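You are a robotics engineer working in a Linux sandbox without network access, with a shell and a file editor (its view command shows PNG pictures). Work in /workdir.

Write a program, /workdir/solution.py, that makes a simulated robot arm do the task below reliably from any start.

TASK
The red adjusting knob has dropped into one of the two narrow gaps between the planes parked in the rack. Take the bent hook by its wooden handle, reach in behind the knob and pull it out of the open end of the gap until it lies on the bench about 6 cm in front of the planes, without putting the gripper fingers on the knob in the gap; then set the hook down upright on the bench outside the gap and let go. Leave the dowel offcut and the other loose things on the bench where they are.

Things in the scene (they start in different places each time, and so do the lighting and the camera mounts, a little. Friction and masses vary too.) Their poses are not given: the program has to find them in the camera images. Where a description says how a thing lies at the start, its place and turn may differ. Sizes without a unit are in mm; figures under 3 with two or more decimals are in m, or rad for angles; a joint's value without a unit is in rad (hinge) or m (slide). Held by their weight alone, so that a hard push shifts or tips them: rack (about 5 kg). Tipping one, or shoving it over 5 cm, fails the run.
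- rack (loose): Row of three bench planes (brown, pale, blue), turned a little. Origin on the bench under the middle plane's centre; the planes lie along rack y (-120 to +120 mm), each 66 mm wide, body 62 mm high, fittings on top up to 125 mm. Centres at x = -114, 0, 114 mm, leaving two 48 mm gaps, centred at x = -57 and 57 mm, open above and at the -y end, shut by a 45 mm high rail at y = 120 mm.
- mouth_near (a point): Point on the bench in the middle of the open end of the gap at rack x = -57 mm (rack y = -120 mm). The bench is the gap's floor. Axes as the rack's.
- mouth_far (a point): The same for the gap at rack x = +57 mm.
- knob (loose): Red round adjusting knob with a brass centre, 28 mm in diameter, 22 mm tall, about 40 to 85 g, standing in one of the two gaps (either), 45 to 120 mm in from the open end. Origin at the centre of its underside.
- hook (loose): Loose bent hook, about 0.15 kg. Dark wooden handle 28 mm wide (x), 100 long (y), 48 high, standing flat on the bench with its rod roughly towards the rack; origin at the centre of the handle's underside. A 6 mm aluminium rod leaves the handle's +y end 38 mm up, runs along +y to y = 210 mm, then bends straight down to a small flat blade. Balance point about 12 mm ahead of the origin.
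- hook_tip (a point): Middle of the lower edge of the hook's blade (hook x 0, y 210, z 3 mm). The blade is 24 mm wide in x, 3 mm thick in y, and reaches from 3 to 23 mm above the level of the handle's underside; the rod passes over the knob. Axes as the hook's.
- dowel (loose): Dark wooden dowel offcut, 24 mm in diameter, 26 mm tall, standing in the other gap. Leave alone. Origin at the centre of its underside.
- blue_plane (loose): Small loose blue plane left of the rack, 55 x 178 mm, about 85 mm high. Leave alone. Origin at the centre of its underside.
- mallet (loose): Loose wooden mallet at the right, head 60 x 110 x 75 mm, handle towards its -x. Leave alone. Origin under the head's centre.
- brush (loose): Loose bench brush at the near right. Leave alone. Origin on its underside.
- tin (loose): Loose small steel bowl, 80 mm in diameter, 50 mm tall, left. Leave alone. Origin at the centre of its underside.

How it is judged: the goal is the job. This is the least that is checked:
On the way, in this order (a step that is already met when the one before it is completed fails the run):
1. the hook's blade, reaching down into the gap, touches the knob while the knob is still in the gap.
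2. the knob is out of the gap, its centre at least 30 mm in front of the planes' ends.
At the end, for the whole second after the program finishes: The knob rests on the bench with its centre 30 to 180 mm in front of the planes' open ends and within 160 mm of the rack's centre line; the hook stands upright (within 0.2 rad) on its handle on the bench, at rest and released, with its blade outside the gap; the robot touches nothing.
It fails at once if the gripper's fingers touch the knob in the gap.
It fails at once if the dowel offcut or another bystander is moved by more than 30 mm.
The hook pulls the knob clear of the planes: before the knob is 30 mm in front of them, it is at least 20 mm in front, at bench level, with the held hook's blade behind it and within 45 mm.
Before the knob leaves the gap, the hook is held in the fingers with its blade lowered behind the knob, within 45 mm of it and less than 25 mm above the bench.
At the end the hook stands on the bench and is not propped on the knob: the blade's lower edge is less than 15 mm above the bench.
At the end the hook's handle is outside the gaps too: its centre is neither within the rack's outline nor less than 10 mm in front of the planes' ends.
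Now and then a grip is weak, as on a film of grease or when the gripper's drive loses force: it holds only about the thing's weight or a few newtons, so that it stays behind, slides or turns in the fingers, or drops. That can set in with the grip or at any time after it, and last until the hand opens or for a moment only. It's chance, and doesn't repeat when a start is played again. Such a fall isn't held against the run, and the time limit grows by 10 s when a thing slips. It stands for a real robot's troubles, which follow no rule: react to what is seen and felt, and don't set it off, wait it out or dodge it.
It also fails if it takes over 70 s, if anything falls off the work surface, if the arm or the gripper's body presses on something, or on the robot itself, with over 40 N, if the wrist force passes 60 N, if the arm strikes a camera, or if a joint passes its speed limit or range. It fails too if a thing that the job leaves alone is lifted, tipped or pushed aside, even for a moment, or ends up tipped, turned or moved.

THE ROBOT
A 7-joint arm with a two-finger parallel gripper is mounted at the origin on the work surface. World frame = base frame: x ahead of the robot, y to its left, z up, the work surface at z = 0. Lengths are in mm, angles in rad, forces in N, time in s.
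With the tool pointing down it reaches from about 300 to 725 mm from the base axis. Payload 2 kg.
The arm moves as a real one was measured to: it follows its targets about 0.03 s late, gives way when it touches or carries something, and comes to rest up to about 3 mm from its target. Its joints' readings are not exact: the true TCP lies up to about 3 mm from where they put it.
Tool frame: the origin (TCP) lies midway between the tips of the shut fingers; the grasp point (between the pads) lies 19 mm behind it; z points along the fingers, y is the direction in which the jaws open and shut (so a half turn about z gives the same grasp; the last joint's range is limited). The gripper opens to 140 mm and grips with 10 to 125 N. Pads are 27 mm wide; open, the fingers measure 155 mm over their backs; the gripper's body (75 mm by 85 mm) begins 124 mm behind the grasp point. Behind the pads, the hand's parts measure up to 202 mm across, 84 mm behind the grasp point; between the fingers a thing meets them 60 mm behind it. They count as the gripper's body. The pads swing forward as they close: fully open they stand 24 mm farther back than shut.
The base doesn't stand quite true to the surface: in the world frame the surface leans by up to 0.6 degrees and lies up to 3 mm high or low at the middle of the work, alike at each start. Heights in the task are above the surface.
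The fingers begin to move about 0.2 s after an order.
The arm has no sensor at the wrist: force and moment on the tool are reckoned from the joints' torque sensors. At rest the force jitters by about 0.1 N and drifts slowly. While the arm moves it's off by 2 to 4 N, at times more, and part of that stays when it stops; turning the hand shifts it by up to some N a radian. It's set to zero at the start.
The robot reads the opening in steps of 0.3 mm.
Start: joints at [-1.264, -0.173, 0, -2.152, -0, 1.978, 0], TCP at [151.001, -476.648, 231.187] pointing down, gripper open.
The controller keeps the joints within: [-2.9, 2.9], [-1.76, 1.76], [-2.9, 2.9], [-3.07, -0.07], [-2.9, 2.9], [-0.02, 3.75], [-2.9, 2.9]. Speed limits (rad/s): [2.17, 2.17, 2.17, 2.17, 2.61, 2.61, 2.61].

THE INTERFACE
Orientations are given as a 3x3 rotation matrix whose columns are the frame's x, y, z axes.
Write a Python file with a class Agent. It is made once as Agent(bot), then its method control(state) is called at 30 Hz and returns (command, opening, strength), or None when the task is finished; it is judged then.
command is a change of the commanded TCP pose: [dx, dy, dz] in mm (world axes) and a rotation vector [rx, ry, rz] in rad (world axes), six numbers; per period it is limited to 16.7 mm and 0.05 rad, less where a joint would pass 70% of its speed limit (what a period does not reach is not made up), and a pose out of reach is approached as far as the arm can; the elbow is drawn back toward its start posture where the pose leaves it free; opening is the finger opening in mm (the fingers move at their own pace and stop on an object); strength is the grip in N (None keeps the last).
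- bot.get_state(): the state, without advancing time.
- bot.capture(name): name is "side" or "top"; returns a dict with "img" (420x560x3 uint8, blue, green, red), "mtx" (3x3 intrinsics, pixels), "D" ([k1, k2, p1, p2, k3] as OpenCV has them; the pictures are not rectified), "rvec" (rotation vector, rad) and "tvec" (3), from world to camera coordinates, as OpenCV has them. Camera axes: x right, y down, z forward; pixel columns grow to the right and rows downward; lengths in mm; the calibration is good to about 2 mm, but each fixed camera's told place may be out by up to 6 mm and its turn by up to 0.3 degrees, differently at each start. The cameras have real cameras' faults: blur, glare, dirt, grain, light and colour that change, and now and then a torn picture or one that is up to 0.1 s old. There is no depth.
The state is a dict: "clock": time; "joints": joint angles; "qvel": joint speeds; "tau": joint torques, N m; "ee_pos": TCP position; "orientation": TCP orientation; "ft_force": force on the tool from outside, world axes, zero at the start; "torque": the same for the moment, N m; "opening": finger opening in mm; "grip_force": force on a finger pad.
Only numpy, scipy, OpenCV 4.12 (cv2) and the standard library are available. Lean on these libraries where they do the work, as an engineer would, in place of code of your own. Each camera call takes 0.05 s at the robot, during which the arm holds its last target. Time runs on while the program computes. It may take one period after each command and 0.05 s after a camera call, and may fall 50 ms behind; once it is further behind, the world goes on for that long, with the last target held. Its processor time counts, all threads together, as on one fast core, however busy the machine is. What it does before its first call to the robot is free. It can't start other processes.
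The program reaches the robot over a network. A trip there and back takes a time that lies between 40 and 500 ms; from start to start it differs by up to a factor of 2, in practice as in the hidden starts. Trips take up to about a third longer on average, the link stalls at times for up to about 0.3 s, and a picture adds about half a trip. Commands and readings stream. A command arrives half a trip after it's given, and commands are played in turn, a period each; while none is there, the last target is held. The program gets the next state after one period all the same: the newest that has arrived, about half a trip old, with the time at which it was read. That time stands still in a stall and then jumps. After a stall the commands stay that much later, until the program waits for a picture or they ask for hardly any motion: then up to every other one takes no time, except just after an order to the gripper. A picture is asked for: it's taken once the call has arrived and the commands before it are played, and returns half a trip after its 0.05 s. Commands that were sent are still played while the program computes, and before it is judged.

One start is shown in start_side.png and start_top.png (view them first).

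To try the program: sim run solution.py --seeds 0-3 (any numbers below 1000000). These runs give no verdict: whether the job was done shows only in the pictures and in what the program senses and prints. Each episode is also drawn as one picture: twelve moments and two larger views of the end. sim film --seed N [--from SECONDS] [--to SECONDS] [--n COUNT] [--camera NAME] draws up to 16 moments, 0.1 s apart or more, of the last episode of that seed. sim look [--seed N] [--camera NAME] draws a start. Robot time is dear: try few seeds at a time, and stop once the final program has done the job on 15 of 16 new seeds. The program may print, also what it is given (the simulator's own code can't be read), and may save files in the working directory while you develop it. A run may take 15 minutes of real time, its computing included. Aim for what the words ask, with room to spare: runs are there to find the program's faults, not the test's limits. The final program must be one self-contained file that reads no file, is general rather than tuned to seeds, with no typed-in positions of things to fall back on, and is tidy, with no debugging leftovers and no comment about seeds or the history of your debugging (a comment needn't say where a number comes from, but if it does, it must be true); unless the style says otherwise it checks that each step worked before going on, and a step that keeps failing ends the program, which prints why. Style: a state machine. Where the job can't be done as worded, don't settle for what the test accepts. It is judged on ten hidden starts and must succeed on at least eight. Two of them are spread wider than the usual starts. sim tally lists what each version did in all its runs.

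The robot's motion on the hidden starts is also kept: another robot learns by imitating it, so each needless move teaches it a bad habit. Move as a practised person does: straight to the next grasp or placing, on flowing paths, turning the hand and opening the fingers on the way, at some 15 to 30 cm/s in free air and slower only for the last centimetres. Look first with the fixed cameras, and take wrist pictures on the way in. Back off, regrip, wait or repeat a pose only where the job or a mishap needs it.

View /workdir/start_side.png

View /workdir/start_top.png

```bash
cd /workdir; ls -la; sim --help; sim run --help; sim look --help; sim film --help; nproc; python3 -V
```

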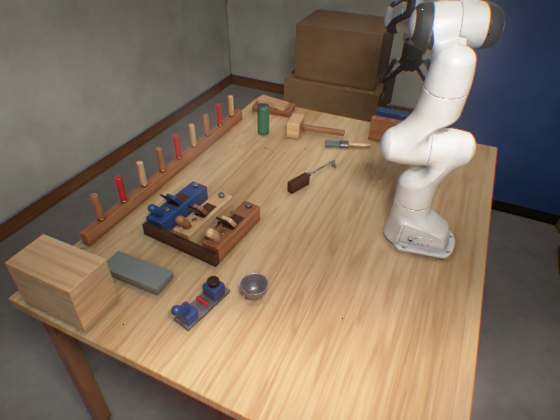

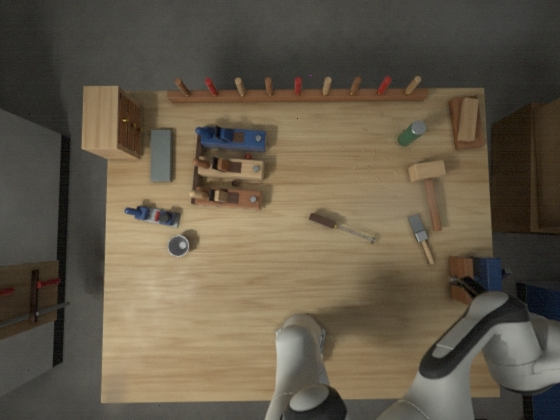

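```text
total 564
drwxr-xr-x  3 agent agent   4096 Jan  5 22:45 .
drwxr-xr-x 23 root  root    4096 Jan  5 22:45 ..
drwxr-xr-x  2 agent agent   4096 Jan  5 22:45 pics
-rw-r--r--  1 agent agent 266272 Jan  1  1970 start_side.png
-rw-r--r--  1 agent agent 294159 Jan  1  1970 start_top.png
usage: sim [-h] {run,look,film,tally} ...

positional arguments:
  {run,look,film,tally}

options:
  -h, --help            show this help message and exit
usage: sim run [-h] [--seeds SEEDS] [--film] program

positional arguments:
  program

options:
  -h, --help     show this help message and exit
  --seeds SEEDS
  --film
usage: sim look [-h] [--seed SEED] [--camera CAMERA]

options:
  -h, --help       show this help message and exit
  --seed SEED
  --camera CAMERA
usage: sim film [-h] [--seed SEED] [--from START] [--to STOP] [--n N]
                [--camera CAMERA]

options:
  -h, --help       show this help message and exit
  --seed SEED
  --from START
  --to STOP
  --n N
  --camera CAMERA
4
Python 3.13.15
```

```bash
cd /workdir; for s in 0 1 2 3 4 5 6 7; do sim look --seed $s --camera top; done; ls -la pics; sim tally
```

```text
picture: /workdir/pics/look_1.png
picture: /workdir/pics/look_2.png
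picture: /workdir/pics/look_3.png
picture: /workdir/pics/look_4.png
picture: /workdir/pics/look_5.png
picture: /workdir/pics/look_6.png
picture: /workdir/pics/look_7.png
picture: /workdir/pics/look_8.png
total 1988
drwxr-xr-x 2 agent agent   4096 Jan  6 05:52 .
drwxr-xr-x 3 agent agent   4096 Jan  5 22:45 ..
-rw-r--r-- 1 agent agent 215184 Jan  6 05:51 look_1.png
-rw-r--r-- 1 agent agent 218383 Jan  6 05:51 look_2.png
-rw-r--r-- 1 agent agent 318079 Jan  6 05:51 look_3.png
-rw-r--r-- 1 agent agent 259025 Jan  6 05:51 look_4.png
-rw-r--r-- 1 agent agent 219017 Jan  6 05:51 look_5.png
-rw-r--r-- 1 agent agent 219135 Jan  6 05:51 look_6.png
-rw-r--r-- 1 agent agent 342639 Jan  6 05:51 look_7.png
-rw-r--r-- 1 agent agent 220381 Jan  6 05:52 look_8.png
no runs yet
```

```bash
cd /workdir; python3 -c "
import cv2,numpy as np
I=[cv2.imread(f'pics/look_{i}.png') for i in range(1,9)]
print(I[0].shape)
I.append(cv2.imread('start_top.png'))
cv2.imwrite('m.png',np.vstack([np.hstack(I[i:i+3]) for i in (0,3,6)]))"
```

View /workdir/m.png

```text
(420, 560, 3)
```

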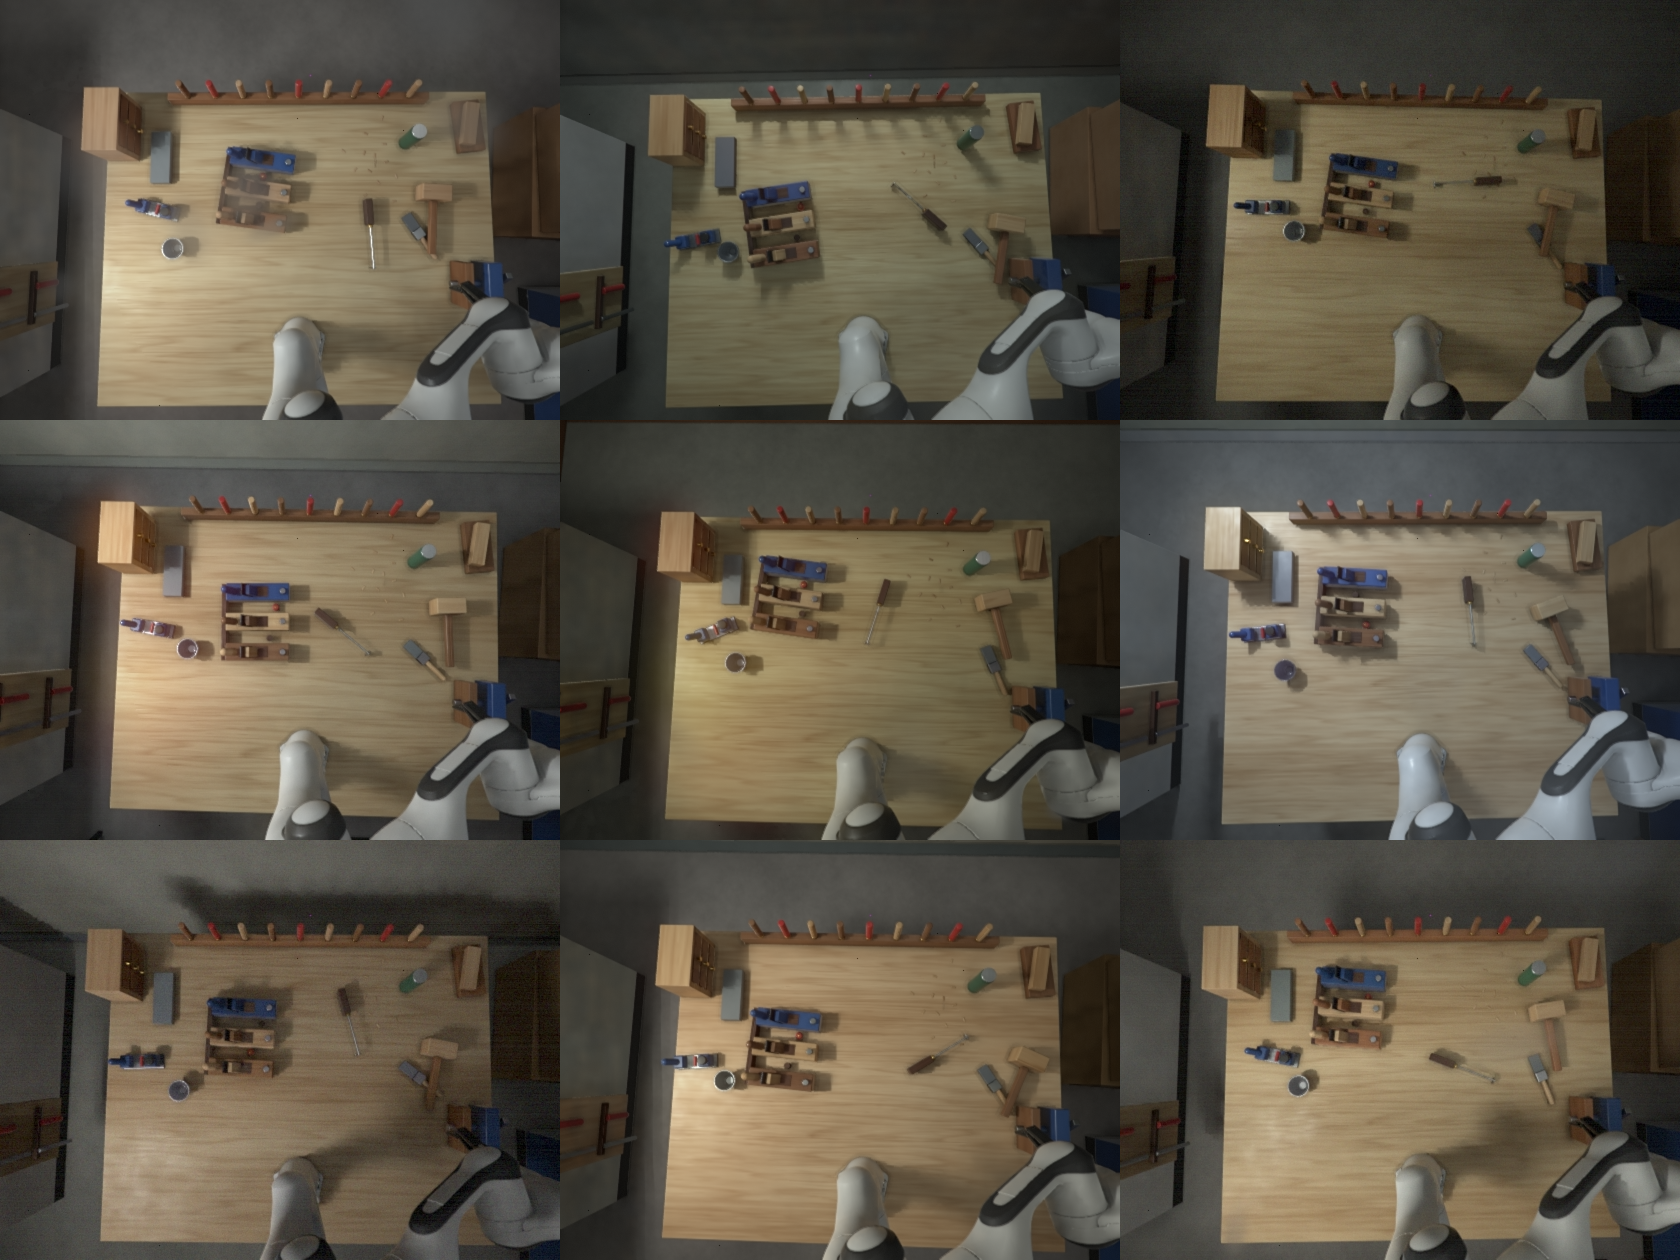

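```bash
cd /workdir; mkdir -p data dev; cat > dev/grab.py <<'E'
import pickle,time,os,numpy as np
class Agent:
    def __init__(s,bot): s.bot=bot
    def control(s,st):
        out={'st':st,'top':[],'side':[]}
        for i in range(3):
            for c in('top','side'):
                out[c].append(s.bot.capture(c)); print(c,round(s.bot.get_state()['clock'],3),end=' ')
        n=len(os.listdir('/workdir/data'))
        pickle.dump(out,open(f'/workdir/data/{n:03d}.pkl','wb'))
        if n==0:
            print(st)
            for c in('top','side'): print({k:v for k,v in out[c][0].items() if k!='img'})
        return None
E
time sim run dev/grab.py --seeds 0-11; ls data
```

```text
seed 0: ran (3.23 s)
  peaks (forces smoothed over 0.04 s; joint_speed as a share of its limit): {'wrist_N': 0.05, 'joint_speed': 0.0}
  printed:
    top 0.225 side 0.542 top 0.892 side 1.2 top 1.55 side 1.842 
seed 1: ran (3.33 s)
  peaks (forces smoothed over 0.04 s; joint_speed as a share of its limit): {'wrist_N': 0.05, 'joint_speed': 0.0}
  printed:
    top 0.242 side 0.517 top 0.917 side 1.242 top 1.592 side 1.917 
seed 2: ran (2.92 s)
  peaks (forces smoothed over 0.04 s; joint_speed as a share of its limit): {'wrist_N': 0.05, 'joint_speed': 0.0}
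  printed:
    top 0.25 side 0.508 top 0.775 side 1.033 top 1.292 side 1.55 
seed 3: ran (3.05 s)
  peaks (forces smoothed over 0.04 s; joint_speed as a share of its limit): {'wrist_N': 0.05, 'joint_speed': 0.0}
  printed:
    top 0.217 side 0.492 top 0.808 side 1.083 top 1.367 side 1.658 {'clock': 0.0, 'joints': array([-1.26399861e+00, -1.74127378e-01,  3.34022800e-05, -2.15388392e+00,
           -3.87941452e-05,  1.97775089e+00,  1.38264102e-06]), 'qvel': array([ 0.00035736,  0.00093133, -0.00039804, -0.00146041, -0.00018889,
           -0.00110556,  0.00054342]), 'tau': array([ -0.11650609, -26.06197967,  -0.31376016,  24.73759542,
             0.63870194,   2.90046327,  -0.05401888]), 'ee_pos': array([ 150.68861196, -475.64265868,  230.46961704]), 'orientation': array([[ 3.02051501e-01, -9.53291390e-01, -6.45263851e-04],
           [-9.53289499e-01, -3.02052187e-01,  1.89947276e-03],
           [-2.00565438e-03,  4.13846553e-05, -9.99997988e-01]]), 'ft_force': array([0., 0., 0.]), 'torque': array([-0.00274341, -0.00381384, -0.00583202]), 'grip_force': 0.0, 'opening': 139.944}
    {'mtx': array([[303.8175    ,   0.        , 294.98166667],
           [  0.        , 303.8175    , 212.74916667],
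           [  0.        ,   0.        ,   1.        ]]), 'D': array([0., 0., 0., 0., 0.]), 'rvec': array([ 2.21676264, -2.16571869,  0.05048314]), 'tvec': array([  30.99553995,  447.55497841, 1178.09049904])}
    {'mtx': array([[414.6625,   0.    , 275.825 ],
           [  0.    , 414.6625, 189.2   ],
           [  0.    ,   0.    ,   1.    ]]), 'D': array([ 0.16, -0.22,  0.  ,  0.  ,  0.  ]), 'rvec': array([ 0.57304578, -2.54941422,  1.35241103]), 'tvec': array([ 412.6472279 ,  149.70988523, 1426.24121948])}
seed 4: ran (3.78 s)
  peaks (forces smoothed over 0.04 s; joint_speed as a share of its limit): {'wrist_N': 0.05, 'joint_speed': 0.0}
  printed:
    top 0.317 side 0.758 top 1.142 side 1.525 top 1.95 side 2.35 
seed 5: ran (3.78 s)
  peaks (forces smoothed over 0.04 s; joint_speed as a share of its limit): {'wrist_N': 0.05, 'joint_speed': 0.0}
  printed:
    top 0.425 side 0.808 top 1.192 side 1.583 top 1.942 side 2.267 
seed 6: ran (3.48 s)
  peaks (forces smoothed over 0.04 s; joint_speed as a share of its limit): {'wrist_N': 0.05, 'joint_speed': 0.0}
  printed:
    top 0.25 side 0.592 top 0.925 side 1.417 top 1.767 side 2.067 
seed 7: ran (3.16 s)
  peaks (forces smoothed over 0.04 s; joint_speed as a share of its limit): {'wrist_N': 0.05, 'joint_speed': 0.0}
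  printed:
    top 0.225 side 0.55 top 0.883 side 1.183 top 1.492 side 1.775 
seed 8: ran (3.73 s)
  peaks (forces smoothed over 0.04 s; joint_speed as a share of its limit): {'wrist_N': 0.05, 'joint_speed': 0.0}
  printed:
    top 0.317 side 0.725 top 1.15 side 1.525 top 1.933 side 2.2 
seed 9: ran (3.4 s)
  peaks (forces smoothed over 0.04 s; joint_speed as a share of its limit): {'wrist_N': 0.05, 'joint_speed': 0.0}
  printed:
    top 0.275 side 0.617 top 0.958 side 1.283 top 1.642 side 2.0 
seed 10: ran (3.78 s)
  peaks (forces smoothed over 0.04 s; joint_speed as a share of its limit): {'wrist_N': 0.05, 'joint_speed': 0.0}
  printed:
    top 0.283 side 0.7 top 1.158 side 1.525 top 1.967 side 2.375 
seed 11: ran (2.79 s)
  peaks (forces smoothed over 0.04 s; joint_speed as a share of its limit): {'wrist_N': 0.05, 'joint_speed': 0.0}
  printed:
    top 0.192 side 0.442 top 0.683 side 0.908 top 1.133 side 1.408 
12 run
000.pkl
001.pkl
002.pkl
003.pkl
004.pkl
005.pkl
006.pkl
007.pkl
008.pkl
009.pkl
010.pkl
011.pkl

real	0m16.193s
user	0m0.030s
sys	0m0.000s
```

```bash
cd /workdir; cat > dev/common.py <<'E'
import pickle,cv2,numpy as np,glob
def load(i): return pickle.load(open(f'/workdir/data/{i:03d}.pkl','rb'))
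def proj(c,P): return cv2.projectPoints(np.asarray(P,float).reshape(-1,1,3),c['rvec'],c['tvec'],c['mtx'],c['D'])[0].reshape(-1,2)
def ortho(c,z,x0,x1,y0,y1,s,img=None):
    X,Y=np.meshgrid(np.arange(x1,x0,-s),np.arange(y1,y0,-s),indexing='ij')
    uv=proj(c,np.stack([X,Y,X*0+z],-1)).reshape(*X.shape,2).astype('f4')
    return cv2.remap(c['img'] if img is None else img,uv,None,cv2.INTER_CUBIC)
def grid(I,n):
    I=list(I)
    while len(I)%n: I.append(I[0]*0)
    return np.vstack([np.hstack(I[i:i+n]) for i in range(0,len(I),n)])
E
cat > dev/v1.py <<'E'
from common import *
T=[];S=[]
for i in range(12):
    d=load(i)
    for c in('top','side'):
        k=d[c][0];R=cv2.Rodrigues(k['rvec'])[0];print(c,(-R.T@k['tvec']).round(),k['mtx'][0,0],k['D'],end=' ')
    print()
    c=d['top'][0]
    o=ortho(c,62,200,800,-100,500,1.25); T.append(cv2.convertScaleAbs(o,alpha=170/np.median(o[...,2])))
    S.append(cv2.resize(d['side'][0]['img'][100:310,110:390],None,fx=1.8,fy=1.8,interpolation=cv2.INTER_CUBIC))
cv2.imwrite('/workdir/m.png',grid(T,4));cv2.imwrite('/workdir/m2.png',grid(S,4))
E
python3 dev/v1.py
```

View /workdir/m.png

View /workdir/m2.png

```text
top [ 384.   33. 1200.] 303.81750000000005 [0. 0. 0. 0. 0.] side [ -88. 1169.  923.] 414.66249999999997 [ 0.16 -0.22  0.    0.    0.  ] 
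top [ 371.   49. 1199.] 303.81750000000005 [0. 0. 0. 0. 0.] side [ -72. 1164.  958.] 414.66249999999997 [ 0.16 -0.22  0.    0.    0.  ] 
top [ 360.   32. 1194.] 303.81750000000005 [0. 0. 0. 0. 0.] side [ -68. 1160.  937.] 414.66249999999997 [ 0.16 -0.22  0.    0.    0.  ] 
top [ 377.   22. 1173.] 303.81750000000005 [0. 0. 0. 0. 0.] side [ -67. 1146.  922.] 414.66249999999997 [ 0.16 -0.22  0.    0.    0.  ] 
top [ 361.   19. 1197.] 303.81750000000005 [0. 0. 0. 0. 0.] side [ -52. 1133.  951.] 414.66249999999997 [ 0.16 -0.22  0.    0.    0.  ] 
top [ 370.   44. 1185.] 303.81750000000005 [0. 0. 0. 0. 0.] side [ -85. 1157.  942.] 414.66249999999997 [ 0.16 -0.22  0.    0.    0.  ] 
top [ 397.   18. 1188.] 303.81750000000005 [0. 0. 0. 0. 0.] side [ -67. 1146.  936.] 414.66249999999997 [ 0.16 -0.22  0.    0.    0.  ] 
top [ 356.   23. 1178.] 303.81750000000005 [0. 0. 0. 0. 0.] side [ -86. 1141.  943.] 414.66249999999997 [ 0.16 -0.22  0.    0.    0.  ] 
top [ 392.   41. 1190.] 303.81750000000005 [0. 0. 0. 0. 0.] side [ -53. 1147.  961.] 414.66249999999997 [ 0.16 -0.22  0.    0.    0.  ] 
top [ 366.   24. 1205.] 303.81750000000005 [0. 0. 0. 0. 0.] side [ -61. 1144.  965.] 414.66249999999997 [ 0.16 -0.22  0.    0.    0.  ] 
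top [ 370.   32. 1199.] 303.81750000000005 [0. 0. 0. 0. 0.] side [ -54. 1162.  945.] 414.66249999999997 [ 0.16 -0.22  0.    0.    0.  ] 
top [ 396.   23. 1204.] 303.81750000000005 [0. 0. 0. 0. 0.] side [ -50. 1165.  961.] 414.66249999999997 [ 0.16 -0.22  0.    0.    0.  ]
```

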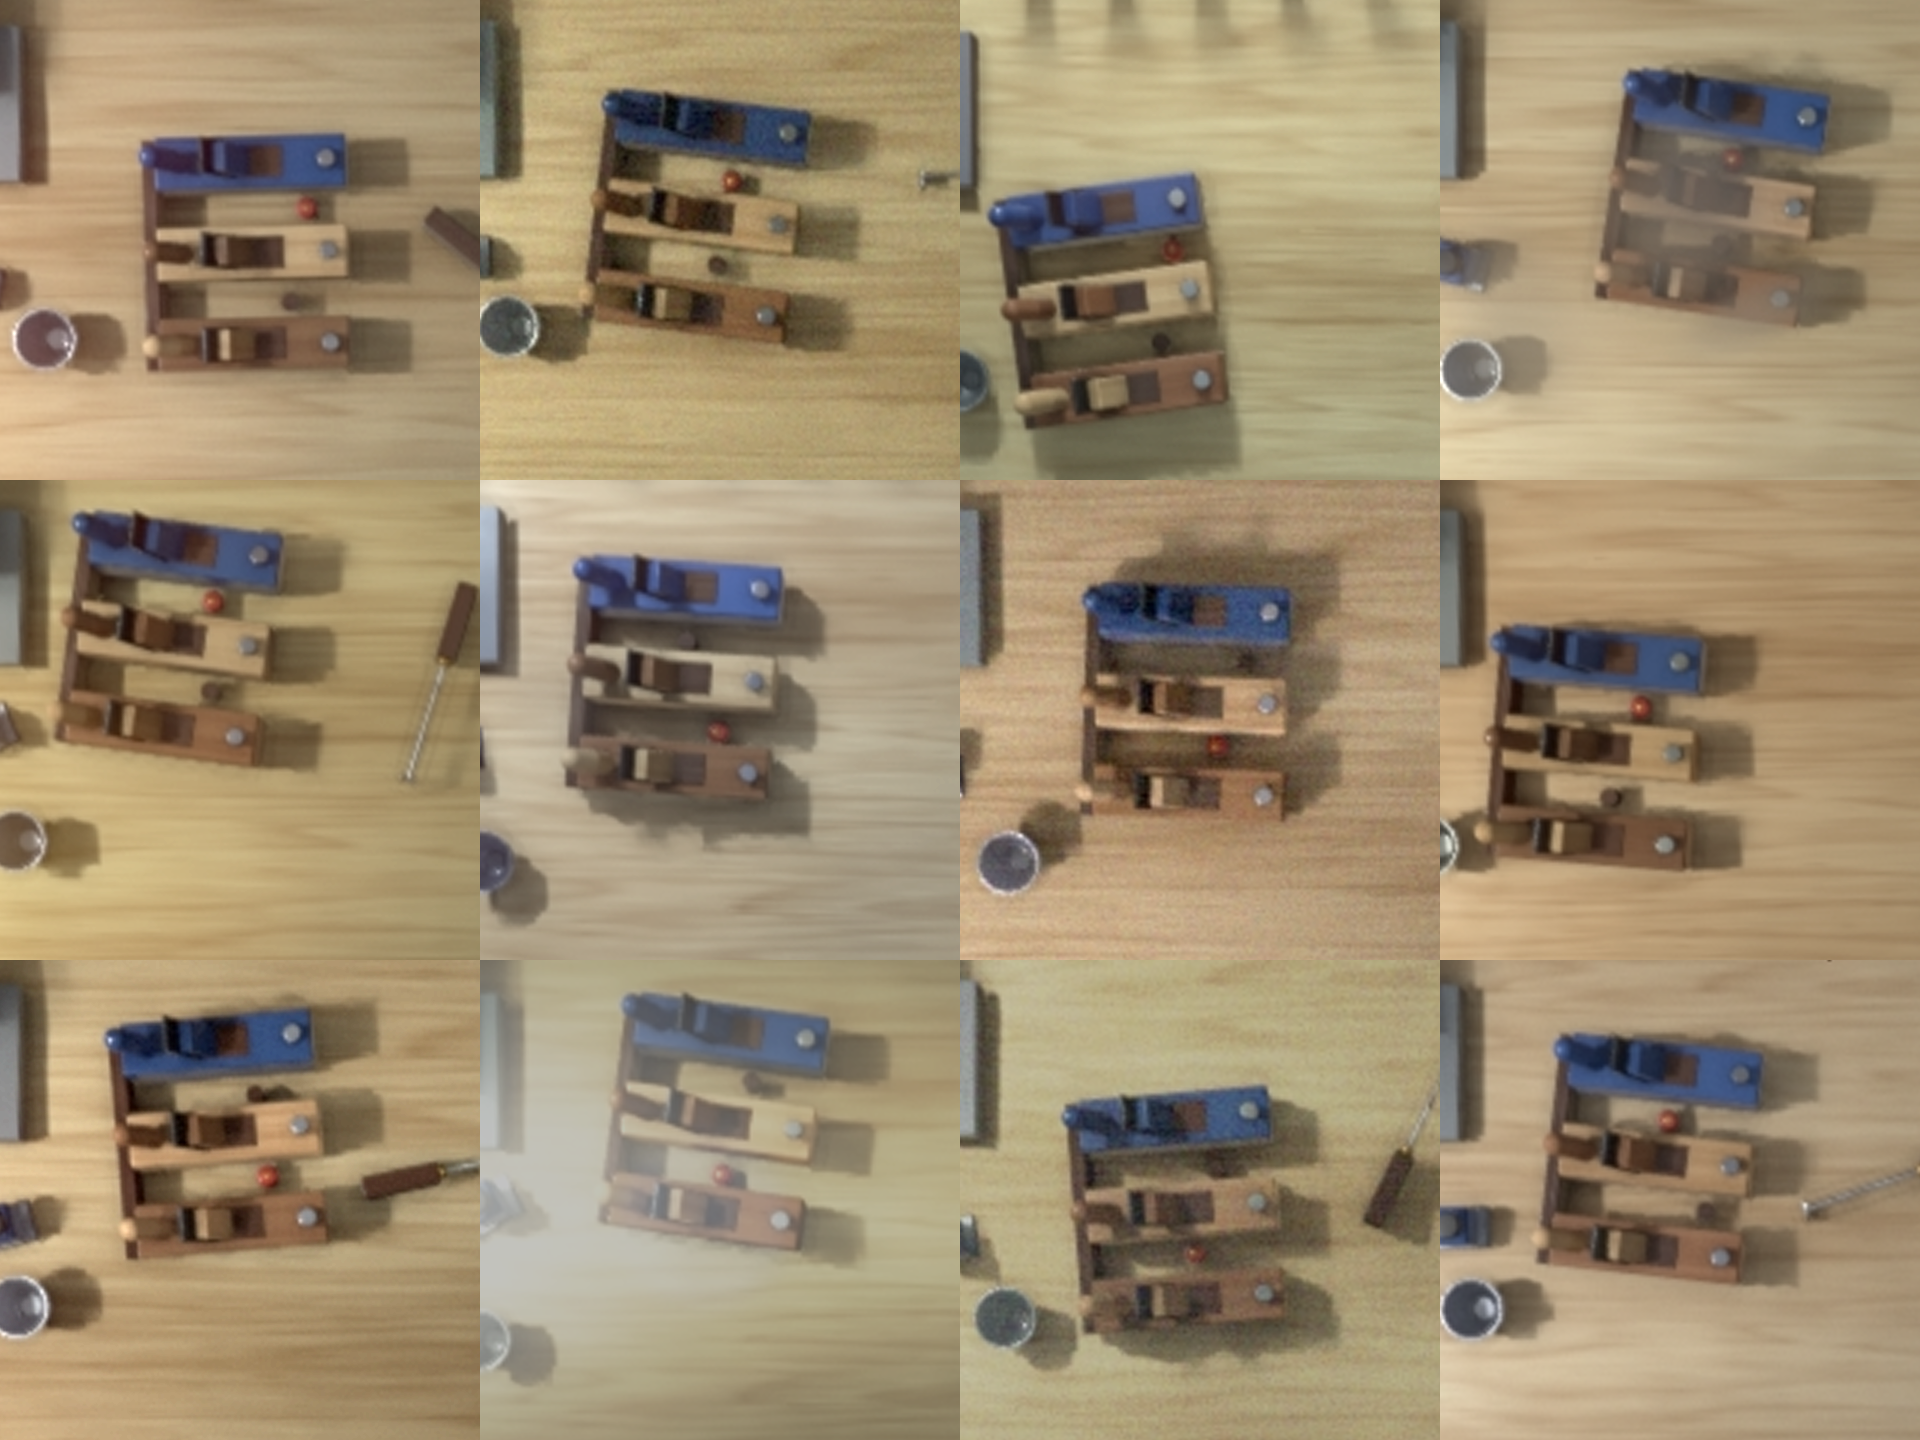

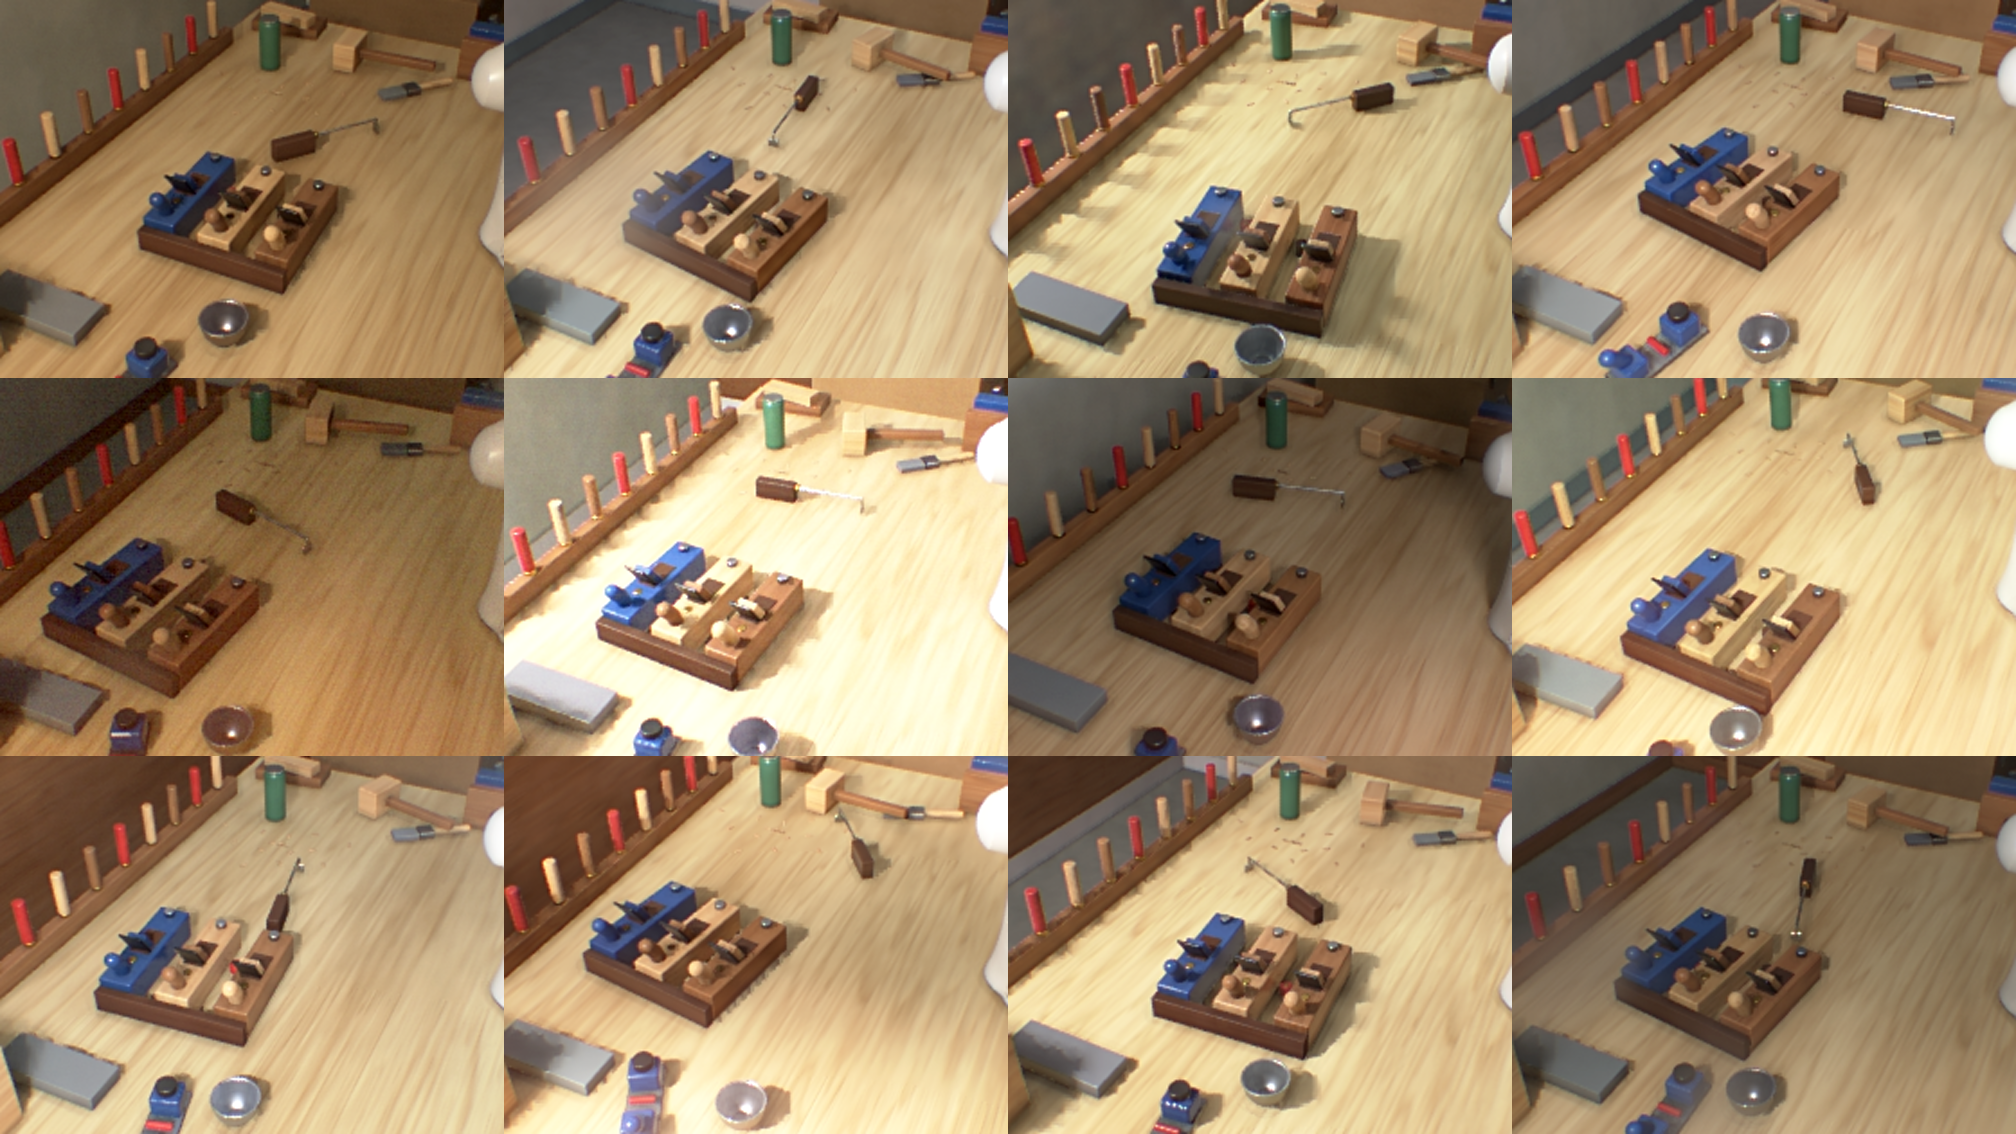

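```bash
cd /workdir; cat > dev/v2.py <<'E'
from common import *
rows=[]
for i in (0,1,3,5,6,9,10):
    d=load(i);row=[]
    for cam in('top','side'):
        c=d[cam][0];im=c['img'].astype('f4')
        bg=cv2.medianBlur(c['img'],31).astype('f4')+1
        r=cv2.GaussianBlur(im/bg,(0,0),.7)
        f=lambda x:ortho(c,38,300,750,-420,30,1.45,x)
        row.append(np.clip(f(im/bg*140),0,255).astype('u1'))
        for g in (r[...,0]-.5*(r[...,1]+r[...,2]),np.log(r[...,2]/r[...,1])):
            row.append(cv2.cvtColor(np.clip(f(g)*400+100,0,255).astype('u1'),cv2.COLOR_GRAY2BGR))
    rows+=row
cv2.imwrite('/workdir/m.png',grid(rows,6))
E
python3 dev/v2.py
```

View /workdir/m.png

```text
/workdir/dev/v2.py:11: RuntimeWarning: divide by zero encountered in divide
  for g in (r[...,0]-.5*(r[...,1]+r[...,2]),np.log(r[...,2]/r[...,1])):
```

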